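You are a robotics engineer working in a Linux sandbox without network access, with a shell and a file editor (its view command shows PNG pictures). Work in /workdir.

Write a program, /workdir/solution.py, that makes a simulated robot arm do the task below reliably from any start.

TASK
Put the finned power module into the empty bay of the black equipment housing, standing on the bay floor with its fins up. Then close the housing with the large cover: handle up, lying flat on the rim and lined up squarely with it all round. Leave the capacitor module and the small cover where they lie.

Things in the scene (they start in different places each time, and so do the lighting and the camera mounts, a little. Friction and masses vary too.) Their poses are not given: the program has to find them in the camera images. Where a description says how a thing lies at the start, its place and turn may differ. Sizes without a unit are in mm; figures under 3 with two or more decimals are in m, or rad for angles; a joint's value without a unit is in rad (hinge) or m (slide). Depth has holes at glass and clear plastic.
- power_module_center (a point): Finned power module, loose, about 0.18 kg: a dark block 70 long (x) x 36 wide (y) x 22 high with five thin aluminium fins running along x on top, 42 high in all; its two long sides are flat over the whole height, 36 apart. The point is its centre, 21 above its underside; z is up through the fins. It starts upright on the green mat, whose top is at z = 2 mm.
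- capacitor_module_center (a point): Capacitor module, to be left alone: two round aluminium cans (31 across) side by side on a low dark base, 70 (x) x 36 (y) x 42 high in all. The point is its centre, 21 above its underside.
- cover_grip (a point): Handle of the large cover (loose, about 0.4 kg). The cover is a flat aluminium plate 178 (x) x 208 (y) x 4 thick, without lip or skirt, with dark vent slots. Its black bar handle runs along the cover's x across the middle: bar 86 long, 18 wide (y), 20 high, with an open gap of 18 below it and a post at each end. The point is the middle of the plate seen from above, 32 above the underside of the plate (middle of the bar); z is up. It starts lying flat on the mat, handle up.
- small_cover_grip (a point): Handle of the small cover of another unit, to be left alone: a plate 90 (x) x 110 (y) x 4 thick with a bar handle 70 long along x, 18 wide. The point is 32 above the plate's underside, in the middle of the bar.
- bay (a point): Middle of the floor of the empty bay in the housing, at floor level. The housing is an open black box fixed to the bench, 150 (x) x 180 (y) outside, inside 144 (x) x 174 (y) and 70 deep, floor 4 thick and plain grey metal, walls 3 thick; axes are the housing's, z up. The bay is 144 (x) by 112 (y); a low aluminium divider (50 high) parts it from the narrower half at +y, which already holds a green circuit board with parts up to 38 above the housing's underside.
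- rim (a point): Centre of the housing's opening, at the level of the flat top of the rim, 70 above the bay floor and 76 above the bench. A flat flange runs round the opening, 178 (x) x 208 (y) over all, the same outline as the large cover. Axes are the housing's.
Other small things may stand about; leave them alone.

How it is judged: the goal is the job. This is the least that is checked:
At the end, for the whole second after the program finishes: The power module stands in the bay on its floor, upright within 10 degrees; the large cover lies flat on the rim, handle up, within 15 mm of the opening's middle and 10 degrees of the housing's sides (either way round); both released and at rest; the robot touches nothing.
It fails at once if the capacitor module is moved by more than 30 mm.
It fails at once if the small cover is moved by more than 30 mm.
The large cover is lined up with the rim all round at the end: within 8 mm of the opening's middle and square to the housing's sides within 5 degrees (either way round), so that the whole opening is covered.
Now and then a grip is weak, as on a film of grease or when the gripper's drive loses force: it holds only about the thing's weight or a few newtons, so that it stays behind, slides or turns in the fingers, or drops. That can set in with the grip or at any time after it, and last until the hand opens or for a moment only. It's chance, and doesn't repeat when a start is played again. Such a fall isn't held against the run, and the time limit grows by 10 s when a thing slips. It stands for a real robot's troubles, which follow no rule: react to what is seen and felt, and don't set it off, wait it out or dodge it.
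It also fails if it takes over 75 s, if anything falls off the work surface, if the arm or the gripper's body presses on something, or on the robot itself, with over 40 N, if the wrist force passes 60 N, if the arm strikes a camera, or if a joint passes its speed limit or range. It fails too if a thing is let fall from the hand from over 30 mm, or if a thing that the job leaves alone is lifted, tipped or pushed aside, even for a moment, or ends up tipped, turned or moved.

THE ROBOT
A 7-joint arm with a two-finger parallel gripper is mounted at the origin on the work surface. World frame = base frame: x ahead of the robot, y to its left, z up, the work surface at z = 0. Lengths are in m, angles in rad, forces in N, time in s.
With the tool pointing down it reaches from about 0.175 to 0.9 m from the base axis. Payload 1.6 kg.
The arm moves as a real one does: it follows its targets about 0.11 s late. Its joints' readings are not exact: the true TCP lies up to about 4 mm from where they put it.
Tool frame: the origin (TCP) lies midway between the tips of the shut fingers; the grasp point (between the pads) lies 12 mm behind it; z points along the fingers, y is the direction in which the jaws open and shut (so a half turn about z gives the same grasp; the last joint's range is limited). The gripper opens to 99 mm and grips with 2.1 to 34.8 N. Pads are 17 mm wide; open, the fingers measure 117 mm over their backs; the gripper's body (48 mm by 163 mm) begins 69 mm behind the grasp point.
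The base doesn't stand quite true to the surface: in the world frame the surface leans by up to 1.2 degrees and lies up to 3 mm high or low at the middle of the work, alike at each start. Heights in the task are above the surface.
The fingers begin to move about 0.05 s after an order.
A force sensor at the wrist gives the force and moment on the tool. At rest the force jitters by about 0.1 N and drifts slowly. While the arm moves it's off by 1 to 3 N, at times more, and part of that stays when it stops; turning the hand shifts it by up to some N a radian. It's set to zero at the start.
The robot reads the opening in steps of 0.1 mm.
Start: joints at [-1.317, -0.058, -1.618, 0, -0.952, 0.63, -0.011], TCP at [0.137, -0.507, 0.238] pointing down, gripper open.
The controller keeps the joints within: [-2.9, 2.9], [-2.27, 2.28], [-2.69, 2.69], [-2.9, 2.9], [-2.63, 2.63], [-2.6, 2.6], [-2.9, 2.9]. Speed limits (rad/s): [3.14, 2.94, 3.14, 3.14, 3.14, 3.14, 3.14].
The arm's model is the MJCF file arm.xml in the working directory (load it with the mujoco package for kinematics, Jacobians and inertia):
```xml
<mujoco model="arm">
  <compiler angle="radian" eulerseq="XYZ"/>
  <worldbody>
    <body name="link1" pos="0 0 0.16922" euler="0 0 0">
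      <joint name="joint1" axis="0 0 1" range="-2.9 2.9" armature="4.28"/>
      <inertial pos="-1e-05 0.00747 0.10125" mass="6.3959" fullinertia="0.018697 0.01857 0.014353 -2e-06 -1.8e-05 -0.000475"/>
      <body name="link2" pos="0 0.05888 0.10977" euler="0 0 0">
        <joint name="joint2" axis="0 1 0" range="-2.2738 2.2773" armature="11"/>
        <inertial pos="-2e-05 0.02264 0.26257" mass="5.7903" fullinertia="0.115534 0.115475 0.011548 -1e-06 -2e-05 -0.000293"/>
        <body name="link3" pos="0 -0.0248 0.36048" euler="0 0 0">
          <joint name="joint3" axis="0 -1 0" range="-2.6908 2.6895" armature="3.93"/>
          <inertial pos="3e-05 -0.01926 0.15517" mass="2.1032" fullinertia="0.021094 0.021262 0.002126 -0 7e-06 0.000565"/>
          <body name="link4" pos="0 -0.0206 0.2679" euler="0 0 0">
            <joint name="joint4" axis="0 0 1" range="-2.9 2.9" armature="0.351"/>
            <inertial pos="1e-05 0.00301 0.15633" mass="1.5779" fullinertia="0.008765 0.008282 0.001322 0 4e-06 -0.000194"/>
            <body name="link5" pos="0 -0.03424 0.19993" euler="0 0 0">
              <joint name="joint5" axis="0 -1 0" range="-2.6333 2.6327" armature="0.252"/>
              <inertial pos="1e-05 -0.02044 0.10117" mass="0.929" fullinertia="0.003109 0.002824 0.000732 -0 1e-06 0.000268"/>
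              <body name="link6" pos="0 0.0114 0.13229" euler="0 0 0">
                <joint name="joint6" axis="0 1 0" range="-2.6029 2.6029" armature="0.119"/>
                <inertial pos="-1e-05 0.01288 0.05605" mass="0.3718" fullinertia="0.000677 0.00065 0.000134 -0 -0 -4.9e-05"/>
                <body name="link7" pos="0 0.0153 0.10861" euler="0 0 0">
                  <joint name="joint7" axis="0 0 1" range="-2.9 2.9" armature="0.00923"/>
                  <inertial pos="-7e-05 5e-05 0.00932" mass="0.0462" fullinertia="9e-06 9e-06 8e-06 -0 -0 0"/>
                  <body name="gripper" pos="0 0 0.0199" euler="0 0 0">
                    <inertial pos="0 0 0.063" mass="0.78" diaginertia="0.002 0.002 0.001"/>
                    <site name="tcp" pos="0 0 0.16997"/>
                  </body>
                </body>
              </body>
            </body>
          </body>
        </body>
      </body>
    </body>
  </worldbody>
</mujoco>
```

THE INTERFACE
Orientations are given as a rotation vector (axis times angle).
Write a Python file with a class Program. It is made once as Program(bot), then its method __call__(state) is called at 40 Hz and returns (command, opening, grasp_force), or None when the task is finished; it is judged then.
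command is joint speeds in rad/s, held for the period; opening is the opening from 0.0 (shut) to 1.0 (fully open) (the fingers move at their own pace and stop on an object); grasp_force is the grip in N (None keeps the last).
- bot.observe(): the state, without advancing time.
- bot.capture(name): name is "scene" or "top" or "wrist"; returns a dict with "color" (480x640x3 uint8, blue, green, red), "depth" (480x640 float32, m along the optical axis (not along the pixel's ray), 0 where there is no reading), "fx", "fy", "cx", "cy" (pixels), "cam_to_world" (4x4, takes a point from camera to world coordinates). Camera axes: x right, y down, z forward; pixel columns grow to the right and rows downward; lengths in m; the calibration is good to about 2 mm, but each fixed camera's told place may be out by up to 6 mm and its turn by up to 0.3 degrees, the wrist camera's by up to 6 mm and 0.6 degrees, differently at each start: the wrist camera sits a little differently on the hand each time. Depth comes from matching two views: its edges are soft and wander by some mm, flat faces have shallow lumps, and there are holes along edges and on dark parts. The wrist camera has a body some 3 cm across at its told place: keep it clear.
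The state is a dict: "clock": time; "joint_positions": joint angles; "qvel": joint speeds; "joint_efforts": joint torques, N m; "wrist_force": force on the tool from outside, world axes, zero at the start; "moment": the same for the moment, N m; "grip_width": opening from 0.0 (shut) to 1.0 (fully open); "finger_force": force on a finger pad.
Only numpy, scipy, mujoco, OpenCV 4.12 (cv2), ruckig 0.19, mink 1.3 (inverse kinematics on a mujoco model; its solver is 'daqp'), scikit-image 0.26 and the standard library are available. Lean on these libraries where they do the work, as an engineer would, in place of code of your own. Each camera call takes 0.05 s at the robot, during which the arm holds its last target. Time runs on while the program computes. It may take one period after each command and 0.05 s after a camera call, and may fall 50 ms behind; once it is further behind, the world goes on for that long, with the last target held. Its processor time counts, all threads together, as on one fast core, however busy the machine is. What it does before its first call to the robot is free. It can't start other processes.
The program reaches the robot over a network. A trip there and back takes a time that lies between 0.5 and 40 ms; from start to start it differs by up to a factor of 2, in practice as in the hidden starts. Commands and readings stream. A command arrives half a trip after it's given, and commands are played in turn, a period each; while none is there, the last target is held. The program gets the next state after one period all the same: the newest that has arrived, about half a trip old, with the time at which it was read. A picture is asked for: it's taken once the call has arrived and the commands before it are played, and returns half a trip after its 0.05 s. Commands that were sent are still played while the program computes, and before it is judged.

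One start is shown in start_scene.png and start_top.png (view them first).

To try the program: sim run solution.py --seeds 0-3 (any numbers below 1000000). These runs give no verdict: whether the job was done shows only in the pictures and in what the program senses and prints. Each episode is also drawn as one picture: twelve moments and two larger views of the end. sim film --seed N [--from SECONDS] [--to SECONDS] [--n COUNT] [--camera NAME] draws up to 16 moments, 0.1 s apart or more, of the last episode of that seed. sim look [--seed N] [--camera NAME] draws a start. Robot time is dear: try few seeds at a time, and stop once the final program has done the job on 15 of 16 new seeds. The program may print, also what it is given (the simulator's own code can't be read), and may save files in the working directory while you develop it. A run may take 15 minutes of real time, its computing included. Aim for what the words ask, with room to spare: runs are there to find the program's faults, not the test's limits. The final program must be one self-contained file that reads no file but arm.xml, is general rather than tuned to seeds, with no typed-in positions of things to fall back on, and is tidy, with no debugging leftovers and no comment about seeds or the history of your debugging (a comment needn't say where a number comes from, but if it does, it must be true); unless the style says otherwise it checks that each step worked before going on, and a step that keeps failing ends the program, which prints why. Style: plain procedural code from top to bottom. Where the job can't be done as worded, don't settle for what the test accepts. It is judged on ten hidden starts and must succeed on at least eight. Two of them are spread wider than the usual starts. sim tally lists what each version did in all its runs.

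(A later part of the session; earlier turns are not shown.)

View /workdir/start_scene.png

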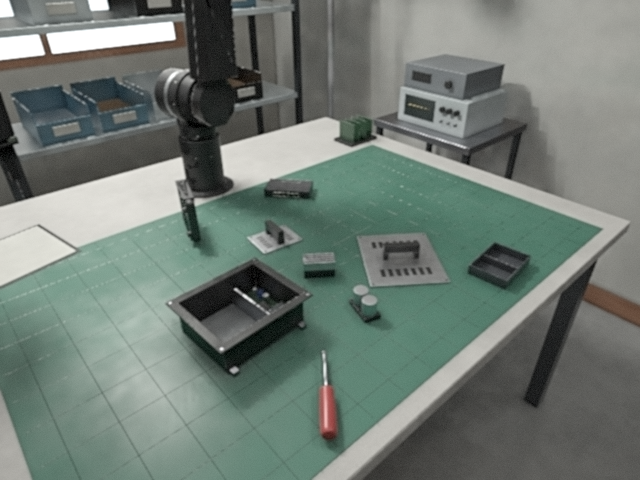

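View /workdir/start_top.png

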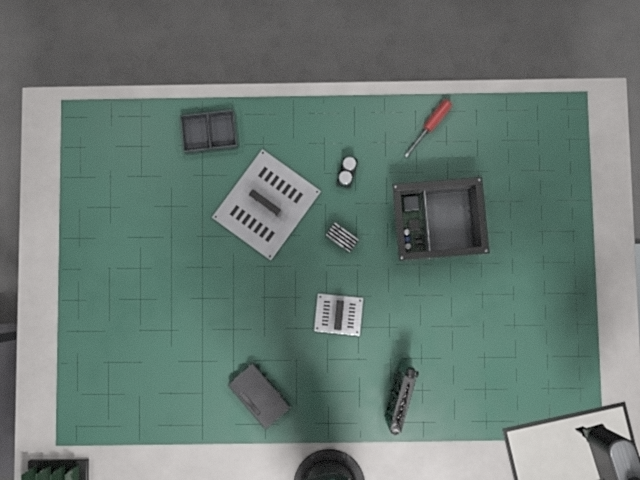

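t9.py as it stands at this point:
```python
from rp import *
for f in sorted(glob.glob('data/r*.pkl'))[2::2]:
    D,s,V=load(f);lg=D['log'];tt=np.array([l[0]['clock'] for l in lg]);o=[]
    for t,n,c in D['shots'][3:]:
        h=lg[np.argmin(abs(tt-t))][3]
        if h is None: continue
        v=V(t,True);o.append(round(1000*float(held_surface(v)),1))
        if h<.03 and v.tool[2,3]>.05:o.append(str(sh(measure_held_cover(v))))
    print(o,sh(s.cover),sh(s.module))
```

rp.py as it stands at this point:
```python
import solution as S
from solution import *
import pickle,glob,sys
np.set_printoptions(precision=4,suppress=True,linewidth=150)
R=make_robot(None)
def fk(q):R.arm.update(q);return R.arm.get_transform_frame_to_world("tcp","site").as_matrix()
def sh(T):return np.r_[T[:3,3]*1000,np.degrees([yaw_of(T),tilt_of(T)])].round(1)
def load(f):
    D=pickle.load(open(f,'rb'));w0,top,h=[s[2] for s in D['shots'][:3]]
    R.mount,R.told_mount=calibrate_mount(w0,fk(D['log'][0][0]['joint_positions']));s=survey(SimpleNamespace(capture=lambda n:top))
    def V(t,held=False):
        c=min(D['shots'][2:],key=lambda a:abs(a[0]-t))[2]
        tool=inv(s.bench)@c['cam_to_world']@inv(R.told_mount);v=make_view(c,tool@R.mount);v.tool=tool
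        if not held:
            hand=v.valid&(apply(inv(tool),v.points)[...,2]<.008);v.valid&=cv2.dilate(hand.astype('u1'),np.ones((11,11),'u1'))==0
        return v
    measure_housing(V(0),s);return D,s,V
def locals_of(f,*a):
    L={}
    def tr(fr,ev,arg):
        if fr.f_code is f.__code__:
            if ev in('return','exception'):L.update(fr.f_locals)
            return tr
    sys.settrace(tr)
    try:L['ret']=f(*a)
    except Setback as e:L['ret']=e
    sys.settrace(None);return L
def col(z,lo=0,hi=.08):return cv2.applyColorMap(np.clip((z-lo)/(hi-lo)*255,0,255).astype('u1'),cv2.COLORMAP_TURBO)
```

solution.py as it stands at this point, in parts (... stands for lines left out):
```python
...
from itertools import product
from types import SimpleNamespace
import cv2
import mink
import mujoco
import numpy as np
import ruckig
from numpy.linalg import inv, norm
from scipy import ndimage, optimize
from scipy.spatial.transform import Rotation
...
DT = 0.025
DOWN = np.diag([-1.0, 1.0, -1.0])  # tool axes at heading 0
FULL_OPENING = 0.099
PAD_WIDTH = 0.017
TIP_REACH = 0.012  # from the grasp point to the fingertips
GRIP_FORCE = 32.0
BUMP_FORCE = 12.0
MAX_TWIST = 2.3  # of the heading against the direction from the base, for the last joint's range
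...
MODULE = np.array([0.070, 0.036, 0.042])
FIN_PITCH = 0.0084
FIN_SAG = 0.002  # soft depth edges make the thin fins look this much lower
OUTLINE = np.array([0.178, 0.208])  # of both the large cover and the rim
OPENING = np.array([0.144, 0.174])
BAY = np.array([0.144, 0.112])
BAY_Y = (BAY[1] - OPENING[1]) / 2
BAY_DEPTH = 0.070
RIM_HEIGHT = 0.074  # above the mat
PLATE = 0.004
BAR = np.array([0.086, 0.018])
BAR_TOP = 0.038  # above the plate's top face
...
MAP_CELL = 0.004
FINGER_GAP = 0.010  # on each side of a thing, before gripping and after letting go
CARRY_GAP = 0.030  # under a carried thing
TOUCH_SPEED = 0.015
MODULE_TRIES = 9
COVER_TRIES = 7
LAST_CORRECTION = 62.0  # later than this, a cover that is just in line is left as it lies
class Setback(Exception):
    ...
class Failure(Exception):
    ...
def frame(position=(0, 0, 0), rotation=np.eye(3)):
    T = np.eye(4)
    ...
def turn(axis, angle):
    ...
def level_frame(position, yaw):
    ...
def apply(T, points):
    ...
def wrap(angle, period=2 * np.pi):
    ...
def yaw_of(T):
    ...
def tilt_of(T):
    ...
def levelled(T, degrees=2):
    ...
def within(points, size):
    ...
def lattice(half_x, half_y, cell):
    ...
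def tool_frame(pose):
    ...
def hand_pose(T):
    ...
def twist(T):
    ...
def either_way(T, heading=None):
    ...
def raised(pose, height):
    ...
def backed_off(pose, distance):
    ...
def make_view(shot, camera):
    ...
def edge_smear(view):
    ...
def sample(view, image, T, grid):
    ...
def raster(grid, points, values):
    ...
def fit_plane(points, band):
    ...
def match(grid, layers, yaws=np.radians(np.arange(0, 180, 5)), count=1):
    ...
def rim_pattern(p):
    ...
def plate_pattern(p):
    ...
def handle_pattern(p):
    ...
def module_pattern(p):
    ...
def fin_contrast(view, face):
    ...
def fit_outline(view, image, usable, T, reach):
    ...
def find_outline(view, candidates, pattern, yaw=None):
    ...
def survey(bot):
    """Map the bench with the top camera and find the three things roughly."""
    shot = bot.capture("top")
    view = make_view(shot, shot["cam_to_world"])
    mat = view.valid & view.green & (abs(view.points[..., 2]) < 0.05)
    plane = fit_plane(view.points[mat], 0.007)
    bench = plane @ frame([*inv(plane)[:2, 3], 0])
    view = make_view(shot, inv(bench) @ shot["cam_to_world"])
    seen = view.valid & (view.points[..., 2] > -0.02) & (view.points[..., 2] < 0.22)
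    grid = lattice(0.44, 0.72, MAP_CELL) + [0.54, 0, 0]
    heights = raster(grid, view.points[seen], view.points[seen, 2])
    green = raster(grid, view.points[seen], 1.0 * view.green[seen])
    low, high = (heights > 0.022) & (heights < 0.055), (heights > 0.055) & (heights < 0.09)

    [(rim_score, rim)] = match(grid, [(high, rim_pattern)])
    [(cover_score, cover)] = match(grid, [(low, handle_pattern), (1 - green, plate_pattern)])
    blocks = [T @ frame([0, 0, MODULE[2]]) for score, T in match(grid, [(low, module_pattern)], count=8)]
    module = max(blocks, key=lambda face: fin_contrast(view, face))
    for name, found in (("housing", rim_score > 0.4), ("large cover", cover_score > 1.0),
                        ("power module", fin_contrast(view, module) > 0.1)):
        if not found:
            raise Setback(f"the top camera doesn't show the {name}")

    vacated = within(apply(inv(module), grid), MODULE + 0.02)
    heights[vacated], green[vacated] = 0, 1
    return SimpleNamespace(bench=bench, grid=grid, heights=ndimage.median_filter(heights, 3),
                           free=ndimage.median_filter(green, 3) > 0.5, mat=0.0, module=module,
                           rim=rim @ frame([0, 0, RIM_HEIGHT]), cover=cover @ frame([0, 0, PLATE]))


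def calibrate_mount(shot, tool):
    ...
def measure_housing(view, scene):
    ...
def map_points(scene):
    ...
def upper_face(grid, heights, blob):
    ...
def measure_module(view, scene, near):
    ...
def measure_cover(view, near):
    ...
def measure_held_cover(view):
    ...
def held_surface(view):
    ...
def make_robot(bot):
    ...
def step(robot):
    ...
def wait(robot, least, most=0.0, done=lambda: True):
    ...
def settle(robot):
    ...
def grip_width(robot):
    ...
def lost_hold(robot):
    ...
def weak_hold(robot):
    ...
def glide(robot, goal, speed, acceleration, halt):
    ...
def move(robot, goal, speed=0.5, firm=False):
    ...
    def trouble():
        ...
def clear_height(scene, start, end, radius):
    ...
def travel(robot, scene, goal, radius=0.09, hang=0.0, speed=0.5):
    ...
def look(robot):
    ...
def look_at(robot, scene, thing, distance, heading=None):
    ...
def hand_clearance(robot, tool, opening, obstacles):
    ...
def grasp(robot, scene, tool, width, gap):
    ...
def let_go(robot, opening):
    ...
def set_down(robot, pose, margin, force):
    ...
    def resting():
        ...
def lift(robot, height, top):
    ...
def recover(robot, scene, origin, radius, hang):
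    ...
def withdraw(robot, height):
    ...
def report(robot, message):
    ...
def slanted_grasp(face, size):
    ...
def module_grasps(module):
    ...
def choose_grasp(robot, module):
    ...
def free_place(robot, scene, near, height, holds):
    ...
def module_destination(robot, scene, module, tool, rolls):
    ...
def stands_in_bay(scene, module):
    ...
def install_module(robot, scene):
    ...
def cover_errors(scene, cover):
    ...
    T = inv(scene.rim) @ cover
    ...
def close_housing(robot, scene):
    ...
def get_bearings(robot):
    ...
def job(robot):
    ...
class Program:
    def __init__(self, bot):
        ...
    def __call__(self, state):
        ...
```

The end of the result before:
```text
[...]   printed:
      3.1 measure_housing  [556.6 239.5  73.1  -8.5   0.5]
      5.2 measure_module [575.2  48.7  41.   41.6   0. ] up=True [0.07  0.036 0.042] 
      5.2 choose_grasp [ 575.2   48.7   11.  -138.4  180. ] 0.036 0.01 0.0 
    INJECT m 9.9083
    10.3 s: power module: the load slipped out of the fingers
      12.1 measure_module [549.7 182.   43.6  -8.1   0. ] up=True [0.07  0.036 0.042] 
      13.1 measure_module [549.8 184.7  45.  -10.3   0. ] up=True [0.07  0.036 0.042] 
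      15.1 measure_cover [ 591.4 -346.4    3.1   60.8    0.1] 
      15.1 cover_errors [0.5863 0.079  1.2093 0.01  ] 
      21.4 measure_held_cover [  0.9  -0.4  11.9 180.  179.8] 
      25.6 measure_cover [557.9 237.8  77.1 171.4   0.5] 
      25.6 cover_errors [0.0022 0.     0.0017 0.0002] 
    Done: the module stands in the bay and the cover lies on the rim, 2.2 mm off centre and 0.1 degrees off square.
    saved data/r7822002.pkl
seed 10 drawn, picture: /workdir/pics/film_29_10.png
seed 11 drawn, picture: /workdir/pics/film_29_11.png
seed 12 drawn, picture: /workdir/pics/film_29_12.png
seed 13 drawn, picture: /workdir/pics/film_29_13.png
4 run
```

```bash
cd /workdir; sed -i 's/^def locals_of/def locals_of/' rp.py; cat > t10.py <<'E'
from rp import *
seen=set()
for f in sorted(glob.glob('data/r*.pkl')):
    D=pickle.load(open(f,'rb'));top=D['shots'][1][2];k=tuple(top['cam_to_world'][:3,3].round(4))
    if k in seen: continue
    seen.add(k)
    L=locals_of(survey,SimpleNamespace(capture=lambda n:top))
    c=sorted([fin_contrast(L['view'],b) for b in L['blocks']])[::-1]
    D,s,V=load(f);M=locals_of(measure_housing,V(0),s)
    print(np.round([L['rim_score'],L['cover_score'],c[0],c[1],fin_contrast(L['view'],L['blocks'][0]),M['plus']-M['minus']],3))
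E
python t10.py; cat solution.py
```

```text
[0.814 1.875 0.4   0.03  0.4   0.016]
[ 0.759  1.855  0.314  0.077  0.314 -0.017]
[ 0.814  1.915  0.404  0.077  0.026 -0.017]
[0.807 1.811 0.344 0.07  0.344 0.016]
[0.811 1.825 0.412 0.042 0.412 0.017]
[ 0.765  1.911  0.335  0.048  0.008 -0.017]
[ 0.767  1.777  0.38   0.04   0.38  -0.017]
[ 0.829  1.779  0.384  0.081  0.384 -0.017]
[ 0.779  1.777  0.37   0.054  0.37  -0.016]
[ 0.712  1.807  0.372  0.272  0.372 -0.017]
"""Put the finned power module into the housing's bay, then close the housing with the large cover.

The top camera gives a rough map of the bench; the wrist camera measures each thing before it is
handled and again afterwards. Positions are in the bench frame (z along the mat's normal). A hand
pose is (x, y, z, heading, pitch, roll) of the TCP; the heading points towards the wrist camera.
Everything that takes time is a generator that yields one robot command per period.
"""
from itertools import product
from types import SimpleNamespace

import cv2
import mink
import mujoco
import numpy as np
import ruckig
from numpy.linalg import inv, norm
from scipy import ndimage, optimize
from scipy.spatial.transform import Rotation

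# The robot
DT = 0.025
DOWN = np.diag([-1.0, 1.0, -1.0])  # tool axes at heading 0
FULL_OPENING = 0.099
PAD_WIDTH = 0.017
TIP_REACH = 0.012  # from the grasp point to the fingertips
GRIP_FORCE = 32.0
BUMP_FORCE = 12.0
MAX_TWIST = 2.3  # of the heading against the direction from the base, for the last joint's range

# The things
MODULE = np.array([0.070, 0.036, 0.042])
FIN_PITCH = 0.0084
FIN_SAG = 0.002  # soft depth edges make the thin fins look this much lower
OUTLINE = np.array([0.178, 0.208])  # of both the large cover and the rim
OPENING = np.array([0.144, 0.174])
BAY = np.array([0.144, 0.112])
BAY_Y = (BAY[1] - OPENING[1]) / 2
BAY_DEPTH = 0.070
RIM_HEIGHT = 0.074  # above the mat
PLATE = 0.004
BAR = np.array([0.086, 0.018])
BAR_TOP = 0.038  # above the plate's top face

# The job
MAP_CELL = 0.004
FINGER_GAP = 0.010  # on each side of a thing, before gripping and after letting go
CARRY_GAP = 0.030  # under a carried thing
TOUCH_SPEED = 0.015
MODULE_TRIES = 9
COVER_TRIES = 7
LAST_CORRECTION = 62.0  # later than this, a cover that is just in line is left as it lies


class Setback(Exception):
    """A step went wrong; looking again and repeating it may help."""


class Failure(Exception):
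    """The job can't be finished."""


# ---------------------------------------------------------------- geometry

def frame(position=(0, 0, 0), rotation=np.eye(3)):
    T = np.eye(4)
    T[:3, :3], T[:3, 3] = rotation, position
    return T


def turn(axis, angle):
    return frame(rotation=Rotation.from_euler(axis, angle).as_matrix())


def level_frame(position, yaw):
    return frame(position) @ turn("z", yaw)


def apply(T, points):
    return points @ T[:3, :3].T + T[:3, 3]


def wrap(angle, period=2 * np.pi):
    return (angle + period / 2) % period - period / 2


def yaw_of(T):
    return np.arctan2(T[1, 0], T[0, 0])


def tilt_of(T):
    return np.arccos(np.clip(T[2, 2], -1, 1))


def levelled(T, degrees=2):
    """The frame without its tilt, if that is small enough to be measuring error."""
    return level_frame(T[:3, 3], yaw_of(T)) if tilt_of(T) < np.radians(degrees) else T


def within(points, size):
    return np.all(np.abs(points[..., :2]) < np.asarray(size)[:2] / 2, axis=-1)


def lattice(half_x, half_y, cell):
    """A grid of points on the plane z = 0, centred on the origin."""
    nx, ny = round(half_x / cell), round(half_y / cell)
    x, y = np.mgrid[-nx:nx + 1, -ny:ny + 1] * cell
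    return np.stack([x, y, np.zeros_like(x)], axis=-1)


def tool_frame(pose):
    return frame(pose[:3], Rotation.from_euler("ZYX", pose[3:]).as_matrix() @ DOWN)


def hand_pose(T):
    pose = np.r_[T[:3, 3], Rotation.from_matrix(T[:3, :3] @ DOWN).as_euler("ZYX")]
    bearing = np.arctan2(pose[1], pose[0])
    pose[3] = bearing + wrap(pose[3] - bearing)
    return pose


def twist(T):
    return abs(hand_pose(T)[3] - np.arctan2(T[1, 3], T[0, 3]))


def either_way(T, heading=None):
    """Tool frame T or its half turn: nearest to the heading if given, else the less twisted."""
    both = sorted([T, T @ turn("z", np.pi)], key=twist)
    if heading is None or twist(both[1]) > MAX_TWIST:
        return both[0]
    return min(both, key=lambda option: abs(hand_pose(option)[3] - heading))


def raised(pose, height):
    return pose + np.array([0, 0, height, 0, 0, 0])


def backed_off(pose, distance):
    return np.r_[pose[:3] - distance * tool_frame(pose)[:3, 2], pose[3:]]


# ---------------------------------------------------------------- image tools

def make_view(shot, camera):
    """A picture with its pixels as points, given the camera's frame."""
    v, u = np.indices(shot["depth"].shape)
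    rays = np.stack([(u - shot["cx"]) / shot["fx"], (v - shot["cy"]) / shot["fy"], np.ones(u.shape)], -1)
    color = shot["color"].astype(np.float32)
    return SimpleNamespace(shot=shot, camera=camera, color=color, valid=shot["depth"] > 0,
                           points=apply(camera, rays * shot["depth"][..., None]),
                           grey=color.mean(axis=2), green=color[..., 1] > 1.15 * color[..., 2])


def edge_smear(view):
    """The pixels whose depth is blurred between a near edge and what lies behind it."""
    depth = view.shot["depth"]
    spread = ndimage.maximum_filter(depth, 3) - ndimage.minimum_filter(np.where(depth > 0, depth, np.inf), 3)
    return spread > 10 * depth / view.shot["fx"]


def sample(view, image, T, grid):
    """The image's values at a grid of points given in frame T; 0 outside the picture."""
    p, shot = apply(inv(view.camera) @ T, grid), view.shot
    u = p[..., 0] / p[..., 2] * shot["fx"] + shot["cx"]
    v = p[..., 1] / p[..., 2] * shot["fy"] + shot["cy"]
    return cv2.remap(image.astype(np.float32), u.astype(np.float32), v.astype(np.float32), cv2.INTER_LINEAR)


def raster(grid, points, values):
    """Mean of the values in each cell of a level grid; empty cells borrow from their neighbours."""
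    shape, cell = grid.shape[:2], grid[1, 0, 0] - grid[0, 0, 0]
    ij = np.rint((points[:, :2] - grid[0, 0, :2]) / cell).astype(int)
    inside = np.all((ij >= 0) & (ij < shape), axis=1)
    index = np.ravel_multi_index(ij[inside].T, shape)
    count, total = (np.bincount(index, weights, shape[0] * shape[1]).reshape(shape).astype(np.float32)
                    for weights in (None, values[inside]))
    borrowed = cv2.blur(total, (5, 5)) / np.maximum(cv2.blur(count, (5, 5)), 1e-3)
    return np.where(count > 0, total / np.maximum(count, 1), borrowed)


def fit_plane(points, band):
    """A frame on the plane that holds the most points, near their middle."""
    if len(points) < 100:
        raise Setback("too few depth readings where a flat face was expected")
    rng = np.random.default_rng(0)
    points = points[rng.choice(len(points), min(len(points), 4000), replace=False)]
    A, z = np.c_[points[:, :2], np.ones(len(points))], points[:, 2]
    triples = rng.integers(len(points), size=(200, 3))
    guesses = (np.linalg.pinv(A[triples]) @ z[triples][..., None])[..., 0]
    plane = guesses[np.argmax((np.abs(guesses @ A.T - z) < band).sum(axis=1))]
    for _ in range(4):
        near = np.abs(A @ plane - z) < band
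        plane = np.linalg.lstsq(A[near], z[near], rcond=None)[0]
    tilt = Rotation.align_vectors([[-plane[0], -plane[1], 1]], [[0, 0, 1]])[0]
    return frame(points[near].mean(axis=0), tilt.as_matrix())


def match(grid, layers, yaws=np.radians(np.arange(0, 180, 5)), count=1):
    """Slide and turn patterns over images on a grid; return the best (score, frame) pairs.

    Each layer is (image, pattern); a pattern gives the cells that should be high and low.
    """
    cell = grid[1, 0, 0] - grid[0, 0, 0]
    patch = lattice(0.165, 0.165, cell)
    scores = np.zeros((len(yaws), *grid.shape[:2]), np.float32)
    for score, yaw in zip(scores, yaws):
        for image, pattern in layers:
            high, low = pattern(apply(turn("z", -yaw), patch))
            kernel = (high / high.sum() - low / low.sum()).astype(np.float32)
            score += cv2.filter2D(image.astype(np.float32), -1, kernel, borderType=cv2.BORDER_CONSTANT)
    best, found = scores.max(axis=0), []
    for _ in range(count):
        i, j = np.unravel_index(best.argmax(), best.shape)
        found.append((best[i, j], level_frame(grid[i, j], yaws[scores[:, i, j].argmax()])))
        best[norm(grid - grid[i, j], axis=-1) < 0.03] = -np.inf
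    return found


def rim_pattern(p):
    outside = within(p, OUTLINE + 0.04) & ~within(p, OUTLINE + 0.01)
    return within(p, OUTLINE) & ~within(p, OPENING), outside | within(p, OPENING - 0.014)


def plate_pattern(p):
    inside = within(p, OUTLINE)
    return inside, within(p, OUTLINE + 0.04) & ~inside


def handle_pattern(p):
    return within(p, BAR), within(p, OPENING) & ~within(p, BAR + 0.016)


def module_pattern(p):
    return within(p, MODULE), within(p, MODULE + 0.024) & ~within(p, MODULE + 0.006)


def fin_contrast(view, face):
    """How strongly a face shows stripes at the fins' pitch, running roughly along its x."""
    grid = lattice(0.025, 0.016, 0.001)
    patch = sample(view, view.grey, face, grid)
    window = np.outer(*map(np.hanning, patch.shape))
    ripple = (patch / max(patch.mean(), 1.0) - 1) * window / window.sum()
    across = [apply(turn("z", angle), grid)[..., 1] for angle in np.radians(np.arange(-15, 16, 5))]
    return max(2 * abs(np.sum(ripple * np.exp(2j * np.pi * y / FIN_PITCH))) for y in across)


def fit_outline(view, image, usable, T, reach):
    """Shift and turn frame T in its plane so that the OUTLINE lies on the image's edges."""
    strip = lattice(reach + 0.002, 0.005, 0.0005)
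    rows, offsets = [], []
    for side in range(4):
        outward = turn("z", side * np.pi / 2)
        for along in np.linspace(-0.4, 0.4, 12) * OUTLINE[1 - side % 2]:
            station = T @ outward @ frame([OUTLINE[side % 2] / 2, along, 0])
            if sample(view, usable, station, strip).min() < 0.5:
                continue
            profile = np.atleast_3d(sample(view, image, station, strip)).mean(axis=1)
            slope = norm(ndimage.gaussian_filter1d(profile, 1.5, axis=0, order=1), axis=1)
            if slope.max() > 1e-3:
                rows.append([outward[0, 0], outward[1, 0], -along / 0.1, 1.0])
                offsets.append(strip[slope.argmax(), 0, 0])
    rows = np.array(rows).reshape(-1, 4)
    if len(rows) < 12 or np.linalg.matrix_rank(rows, tol=0.5) < 4:
        raise Setback("too little of the outline is in view")
    x, y, arc, _ = optimize.least_squares(lambda p: rows @ p - offsets, np.zeros(4),
                                          loss="soft_l1", f_scale=0.0003).x
    return T @ level_frame([x, y, 0], arc / 0.1)


def find_outline(view, candidates, pattern, yaw=None):
    """The frame of the rim or of the cover's top face, on one of the candidate pixels' main planes."""
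    candidates, grid = candidates & view.valid, lattice(0.24, 0.24, 0.004)
    for _ in range(3):
        plane = fit_plane(view.points[candidates], 0.0015)
        height = apply(inv(plane), view.points)[..., 2]
        on, below, above = (view.valid & test for test in (abs(height) < 0.002, height < -0.002, height > 0.006))
        layers = [(sample(view, 0.5 * on - 0.5 * below, plane, grid), pattern)]
        [(score, T)] = match(grid, layers) if yaw is None else match(grid, layers, [yaw - yaw_of(plane)])
        if score > 0.4:
            T = fit_outline(view, on, ~above, plane @ T, 0.009)
            return fit_outline(view, view.color, ~above, T, 0.003)
        candidates = candidates & ~on
    raise Setback("its outline isn't in view")


# ---------------------------------------------------------------- finding the things

def survey(bot):
    """Map the bench with the top camera and find the three things roughly."""
    shot = bot.capture("top")
    view = make_view(shot, shot["cam_to_world"])
    mat = view.valid & view.green & (abs(view.points[..., 2]) < 0.05)
    plane = fit_plane(view.points[mat], 0.007)
    bench = plane @ frame([*inv(plane)[:2, 3], 0])
    view = make_view(shot, inv(bench) @ shot["cam_to_world"])
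    seen = view.valid & (view.points[..., 2] > -0.02) & (view.points[..., 2] < 0.22)
    grid = lattice(0.44, 0.72, MAP_CELL) + [0.54, 0, 0]
    heights = raster(grid, view.points[seen], view.points[seen, 2])
    green = raster(grid, view.points[seen], 1.0 * view.green[seen])
    low, high = (heights > 0.022) & (heights < 0.055), (heights > 0.055) & (heights < 0.09)

    [(rim_score, rim)] = match(grid, [(high, rim_pattern)])
    [(cover_score, cover)] = match(grid, [(low, handle_pattern), (1 - green, plate_pattern)])
    blocks = [T @ frame([0, 0, MODULE[2]]) for score, T in match(grid, [(low, module_pattern)], count=8)]
    module = max(blocks, key=lambda face: fin_contrast(view, face))
    for name, found in (("housing", rim_score > 0.4), ("large cover", cover_score > 1.0),
                        ("power module", fin_contrast(view, module) > 0.1)):
        if not found:
            raise Setback(f"the top camera doesn't show the {name}")

    vacated = within(apply(inv(module), grid), MODULE + 0.02)
    heights[vacated], green[vacated] = 0, 1
    return SimpleNamespace(bench=bench, grid=grid, heights=ndimage.median_filter(heights, 3),
                           free=ndimage.median_filter(green, 3) > 0.5, mat=0.0, module=module,
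                           rim=rim @ frame([0, 0, RIM_HEIGHT]), cover=cover @ frame([0, 0, PLATE]))


def calibrate_mount(shot, tool):
    """The wrist camera's frame in the tool's, shifted to put the open fingers where they are."""
    told = inv(tool) @ shot["cam_to_world"]
    view = make_view(shot, told)
    x, y, z = view.points[view.valid].T
    pads = (z > -0.034) & (z < -0.012) & (abs(x) < 0.025) & (abs(abs(y) - FULL_OPENING / 2) < 0.02)
    left, right = pads & (y > 0), pads & (y < 0)
    if min(left.sum(), right.sum()) < 50:
        raise Setback("the wrist camera doesn't show the fingers")
    front = np.percentile(x[pads], 15)
    middle = (np.percentile(y[left], 15) + np.percentile(y[right], 85)) / 2
    return frame([-PAD_WIDTH / 2 - front, -middle, 0]) @ told, told


def measure_housing(view, scene):
    """Measure the rim, with +y towards the circuit board, and bring the map in line with it."""
    p = apply(inv(scene.rim), view.points)
    rim = find_outline(view, within(p, OUTLINE + 0.04) & (abs(p[..., 2]) < 0.025), rim_pattern)
    p = apply(inv(rim), view.points[view.valid])
    plus, minus = (p[within(p - [0, y, 0], [0.11, 0.055]), 2].mean() for y in (0.047, -0.047))
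    if abs(plus - minus) < 0.003:
        raise Setback("can't tell the empty bay from the circuit board")
    if plus < minus:
        rim = rim @ turn("z", np.pi)

    scene.grid = scene.grid + [*(rim - scene.rim)[:2, 3], 0]
    scene.module[:3, 3] += (rim - scene.rim)[:3, 3]
    scene.cover[:3, 3] += (rim - scene.rim)[:3, 3]
< truncated lines 355-573 >
...scene, hand_pose(over @ frame([0.055, -robot.mount[1, 3], -distance])))
    return (yield from look(robot))


def hand_clearance(robot, tool, opening, obstacles):
    """Least distance of the hand from the obstacles at the tool frame, and on its ways in and out."""
    boxes = [(robot.mount[:3, 3], [0.02, 0.02, 0.02]), ([0, 0, -0.14], [0.024, 0.082, 0.064])]
    for side in (-1, 1):
        boxes += [([0, side * (opening / 2 + 0.0045), -0.022], [PAD_WIDTH / 2, 0.0045, 0.022]),
                  ([0, side * (opening / 2 + 0.009), -0.060], [0.014, 0.007, 0.016])]
    near = obstacles[norm(obstacles[:, :2] - tool[:2, 3], axis=1) < 0.25]
    ways = ([0, 0, 0], [0, 0, 0.025], [0, 0, 0.05], -0.04 * tool[:3, 2])
    p = apply(inv(tool), np.concatenate([near - way for way in ways]))
    return min(norm(np.maximum(abs(p - centre) - half, 0), axis=1).min(initial=1.0) for centre, half in boxes)


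# ---------------------------------------------------------------- handling

def grasp(robot, scene, tool, width, gap):
    """Come down on a thing and grip it. Returns where its top is in the hand."""
    pose = hand_pose(tool)
    robot.opening = width + 2 * gap
    yield from travel(robot, scene, raised(backed_off(pose, 0.04), 0.02))
    yield from move(robot, backed_off(pose, 0.04), 0.25)
    yield from move(robot, pose, 0.07)
    yield from settle(robot)
    for _ in range(2):
        robot.opening = 0.0
        yield from wait(robot, 0.2, 1.0, lambda: not weak_hold(robot))
        robot.held = width
        top = held_surface((yield from look(robot)))
        if abs(grip_width(robot) - width) < 0.007 and not weak_hold(robot):
            robot.held = grip_width(robot)
            return top
        report(robot, "the grip didn't take")
        yield from let_go(robot, width + 2 * gap)
    raise Setback("no firm grip at this place")


def let_go(robot, opening):
    robot.held, robot.opening = None, opening
    yield from wait(robot, 0.3, 1.0, lambda: grip_width(robot) > robot.opening - 0.002)


def set_down(robot, pose, margin, force):
    """Lower the load to the pose, the last stretch by feel, and let go once it rests."""
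    yield from move(robot, raised(pose, min(margin, robot.pose[2] - pose[2])), 0.15)
    yield from settle(robot)
    free = robot.state["wrist_force"][2]

    def resting():
        return robot.state["wrist_force"][2] - free > force or lost_hold(robot)

    if (yield from glide(robot, raised(pose, -0.007), TOUCH_SPEED, 0.5, resting)):
        yield from glide(robot, raised(robot.pose, 0.1 * TOUCH_SPEED), 0.05, 1.0, lambda: False)
    yield from let_go(robot, robot.held + 1.6 * FINGER_GAP)


def lift(robot, height, top):
    """Lift the load until the TCP is at the height and check that it has stayed put in the hand."""
    goal = raised(robot.pose, height - robot.pose[2])
    try:
        yield from move(robot, goal, 0.2, firm=True)
    except Setback:
        if lost_hold(robot) or weak_hold(robot):
            raise
        yield from settle(robot)
        if norm(robot.state["wrist_force"]) > BUMP_FORCE:
            raise
        yield from move(robot, goal, 0.1, firm=True)  # it snagged, but has come free
    slid = top - held_surface((yield from look(robot)))
    if not abs(slid) < 0.004 or weak_hold(robot):
        raise Setback("the load is slipping in the fingers")


def recover(robot, scene, origin, radius, hang):
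    """Free the hand after a setback: a load still in it goes back to where it was picked up."""
    try:
        if robot.held is not None and not lost_hold(robot):
            if norm((robot.pose - origin)[:2]) > 0.002:
                yield from travel(robot, scene, raised(origin, 0.04), radius, hang, 0.3)
            yield from set_down(robot, origin, 0.025, 4.0)
    except Setback as why:
        if not lost_hold(robot):
            raise Failure(f"can't put the load down: {why}") from None
    if robot.held is not None:
        yield from let_go(robot, robot.held + 1.6 * FINGER_GAP)


def withdraw(robot, height):
    """Back away from whatever was in the hand and rise to at least the height."""
    if norm(robot.pose[4:]) > np.radians(5):
        yield from move(robot, backed_off(robot.pose, 0.035), 0.15)
    yield from move(robot, raised(robot.pose, max(height - robot.pose[2], 0.04)), 0.3)


def report(robot, message):
    print(f"{robot.state['clock']:.1f} s: {message}")


# ---------------------------------------------------------------- the power module

def slanted_grasp(face, size):
    """The tool frame from which a quarter turn about the jaws' axis brings the face's x up."""
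    centre = face @ frame([-0.001, 0, 0.004 - size[2] / 2])
    return centre @ turn("y", np.pi / 4) @ frame([0, 0, -TIP_REACH], DOWN)


def module_grasps(module):
    """Ways to grip the module, best first, as (tool frame, width, finger gap, rolls it over)."""
    face, size = module.face, module.size
    if not module.upright:
        tool = either_way(slanted_grasp(face, size))
        for gap, option in product((FINGER_GAP, 0.007), (tool, tool @ turn("z", np.pi))):
            if twist(option) < MAX_TWIST:
                yield option, size[1], gap, True
    depths = (min(size[2] - 0.012, 0.035), 0.020, 0.013)
    for depth, axis, gap in product(depths, np.argsort(size[:2]), (FINGER_GAP, 0.007, 0.004)):
        slack = size[1 - axis] / 2 - PAD_WIDTH
        for shift in (0, 0.5, -0.5, 1, -1) if slack > 0.005 else (0,):
            tool = face @ turn("z", (1 - axis) * np.pi / 2) @ frame([shift * slack, 0, -depth], DOWN)
            yield either_way(tool), size[axis], gap, False


def choose_grasp(robot, module):
    rated = []
    for tool, width, gap, rolls in module_grasps(module):
        room = hand_clearance(robot, tool, width + 2 * gap, module.obstacles)
        if room > 0.006:
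            return tool, width, gap, rolls
        rated.append((min(room, gap - 0.002), (tool, width, gap, rolls)))
    room, best = max(rated, key=lambda option: option[0])
    if room < 0.001:
        raise Setback("there is no room for the fingers beside the power module")
    return best


def free_place(robot, scene, near, height, holds):
    """A frame for the module's centre on bare mat, with room for the hand in each of the holds.

    A hold is a tool frame relative to the module's centre; the first is the present one.
    """
    room = ndimage.distance_transform_edt(scene.free) * MAP_CELL
    reach = norm(scene.grid, axis=-1)
    spots = scene.grid[::6, ::6][((room > 0.075) & (reach > 0.38) & (reach < 0.72))[::6, ::6]]
    obstacles = map_points(scene)
    for x, y, _ in spots[np.argsort(norm(spots[:, :2] - near[:2], axis=1))][:40]:
        places = [level_frame([x, y, scene.mat + height], yaw) for yaw in np.arange(0, 2 * np.pi, np.pi / 4)]
        for place in sorted(places, key=lambda T: twist(T @ holds[0]))[:4]:
            tools = [place @ holds[0]] + [either_way(place @ hold) for hold in holds[1:]]
            if all(hand_clearance(robot, tool, FULL_OPENING, obstacles) > 0.02 for tool in tools):
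                return place
    raise Setback("there is no free place to turn the power module over")


def module_destination(robot, scene, module, tool, rolls):
    """The module's frame in the hand and the tool frame that puts it where it goes next.

    An upright module goes into the bay. A toppled one is rolled over onto the mat, or, if it
    can't be gripped for that where it lies, moved to where it can.
    """
    centre = module.face @ frame([0, 0, -module.size[2] / 2])
    in_hand = inv(tool) @ centre @ turn("y", np.pi / 2 if rolls else 0.0)
    if not module.upright:
        holds = [inv(in_hand)] + ([] if rolls else [inv(centre) @ slanted_grasp(module.face, module.size)])
        place = free_place(robot, scene, centre[:3, 3], module.size[0 if rolls else 2] / 2, holds)
        return in_hand, place @ inv(in_hand)
    standing = scene.bay @ frame([0, 0, MODULE[2] / 2])
    tools = [standing @ turn("z", yaw) @ inv(in_hand) for yaw in (0, np.pi)]
    return in_hand, min(tools, key=lambda T: (twist(T) > MAX_TWIST, abs(hand_pose(T)[3] - hand_pose(tool)[3])))


def stands_in_bay(scene, module):
    face = inv(scene.bay) @ module.face
    return (module.upright and within(face[:3, 3], BAY - 0.025) and tilt_of(face) < np.radians(6)
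            and abs(face[2, 3] - MODULE[2]) < 0.008)


def install_module(robot, scene):
    """Look at the module and move it on, until it is seen standing in the bay."""
    radius, hang, close_up = 0.09, 0.0, 0.10
    expected, distance = scene.module, close_up
    for _ in range(MODULE_TRIES):
        origin = None
        try:
            view = yield from look_at(robot, scene, expected, distance, robot.pose[3])
            module = measure_module(view, scene, expected[:3, 3])
            if distance > close_up or norm((module.face - expected)[:2, 3]) > 0.03:
                expected = module.face
                view = yield from look_at(robot, scene, expected, close_up, robot.pose[3])
                module = measure_module(view, scene, expected[:3, 3])
            if stands_in_bay(scene, module):
                return
            expected, distance = module.face, close_up
            tool, width, gap, rolls = choose_grasp(robot, module)
            in_hand, place = module_destination(robot, scene, module, tool, rolls)
            origin, goal, hang = hand_pose(tool), hand_pose(place), in_hand[2, 3] + MODULE[0] / 2
            top = yield from grasp(robot, scene, tool, width, gap)
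            height = max(clear_height(scene, origin, goal, radius) + hang + CARRY_GAP, origin[2] + 0.04)
            yield from lift(robot, height, top)
            yield from move(robot, raised(goal, height - goal[2]), 0.3)
            yield from set_down(robot, goal, 0.025, 4.0)
            expected = place @ in_hand @ frame([0, 0, MODULE[2] / 2])
        except Setback as why:
            report(robot, f"power module: {why}")
            yield from recover(robot, scene, origin, radius, hang)
            if origin is None:
                expected, distance = expected @ turn("z", np.pi / 2), min(distance + 0.12, 0.32)
            elif norm((robot.pose - origin)[:2]) > 0.01:
                expected, distance = level_frame([*robot.pose[:2], scene.mat + MODULE[2]], robot.pose[3]), 0.22
        if origin is not None:
            yield from withdraw(robot, scene.mat + 0.14)
    raise Failure(f"the power module isn't standing in the bay after {MODULE_TRIES} tries")


# ---------------------------------------------------------------- the large cover

def cover_errors(scene, cover):
    """How far the cover is from lying on the rim: sideways, in height, in turn and in tilt."""
    T = inv(scene.rim) @ cover
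    return np.array([norm(T[:2, 3]), abs(T[2, 3] - PLATE), abs(wrap(yaw_of(T), np.pi)), tilt_of(T)])


def close_housing(robot, scene):
    """Look at the cover and lay it on the rim, until it is seen lined up there."""
    radius, hang, close_up = norm(OUTLINE) / 2 + 0.015, 0.016, 0.18
    over_rim = either_way(scene.rim @ frame([0, 0, hang], DOWN))
    heading = hand_pose(over_rim)[3]
    seat = over_rim @ frame([0, 0, hang - PLATE], DOWN)
    expected, distance = scene.cover, close_up
    for _ in range(COVER_TRIES):
        origin = None
        try:
            view = yield from look_at(robot, scene, expected, distance, heading)
            cover = measure_cover(view, expected[:3, 3])
            if distance > close_up or norm((cover - expected)[:2, 3]) > 0.03:
                expected = cover
                view = yield from look_at(robot, scene, expected, close_up, heading)
                cover = measure_cover(view, expected[:3, 3])
            errors = cover_errors(scene, cover)
            slack = 1.0 if robot.state["clock"] < LAST_CORRECTION else 1.7
            if np.all(errors < [slack * 0.004, 0.003, slack * np.radians(2), np.radians(2)]):
                return errors
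            expected, distance = levelled(cover), close_up
            tool = either_way(expected @ frame([0, 0, hang - PLATE], DOWN), heading)
            origin, goal = hand_pose(tool), hand_pose(over_rim)
            top = yield from grasp(robot, scene, tool, BAR[1], 1.2 * FINGER_GAP)
            droop = radius * np.sin(tilt_of(expected))
            height = max(clear_height(scene, origin, goal, radius) + hang + CARRY_GAP + droop, origin[2] + 0.025)
            yield from lift(robot, height, top)
            yield from move(robot, raised(goal, height - goal[2]), 0.35)
            goal = hand_pose(seat @ inv(measure_held_cover((yield from look(robot)))))
            yield from move(robot, raised(goal, 0.018), 0.1)
            yield from set_down(robot, goal, 0.018, 6.0)
            expected = scene.rim
        except Setback as why:
            report(robot, f"large cover: {why}")
            yield from recover(robot, scene, origin, radius, hang)
            if origin is None:
                expected, distance = expected @ turn("z", np.pi / 2), min(distance + 0.08, 0.34)
            elif norm((robot.pose - origin)[:2]) > 0.01:
                expected, distance = level_frame([*robot.pose[:2], scene.mat + RIM_HEIGHT / 2], robot.pose[3]), 0.26
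        if origin is not None:
            yield from withdraw(robot, scene.mat + 0.20)
    raise Failure(f"the large cover isn't lined up on the rim after {COVER_TRIES} tries")


# ---------------------------------------------------------------- the job

def get_bearings(robot):
    """Map the bench, calibrate the wrist camera and measure the housing."""
    robot.arm.update(robot.state["joint_positions"])
    robot.posture.set_target_from_configuration(robot.arm)
    tool = robot.arm.get_transform_frame_to_world("tcp", "site").as_matrix()
    scene = None
    for _ in range(3):
        try:
            if scene is None:
                robot.mount, robot.told_mount = calibrate_mount(robot.bot.capture("wrist"), tool)
                scene = survey(robot.bot)
                robot.bench, robot.pose = scene.bench, hand_pose(inv(scene.bench) @ tool)
            measure_housing((yield from look_at(robot, scene, scene.rim, 0.18)), scene)
            return scene
        except Setback as why:
            report(robot, f"survey: {why}")
    raise Failure("the things couldn't be found")


def job(robot):
    try:
        scene = yield from get_bearings(robot)
        yield from install_module(robot, scene)
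        offset, _, skew, _ = yield from close_housing(robot, scene)
        print(f"Done: the module stands in the bay and the cover lies on the rim, "
              f"{1000 * offset:.1f} mm off centre and {np.degrees(skew):.1f} degrees off square.")
    except (Failure, Setback) as why:
        print(f"Stopped: {why}.")


class Program:
    def __init__(self, bot):
        self.robot = make_robot(bot)
        self.commands = job(self.robot)

    def __call__(self, state):
        self.robot.state = state
        return next(self.commands, None)
```

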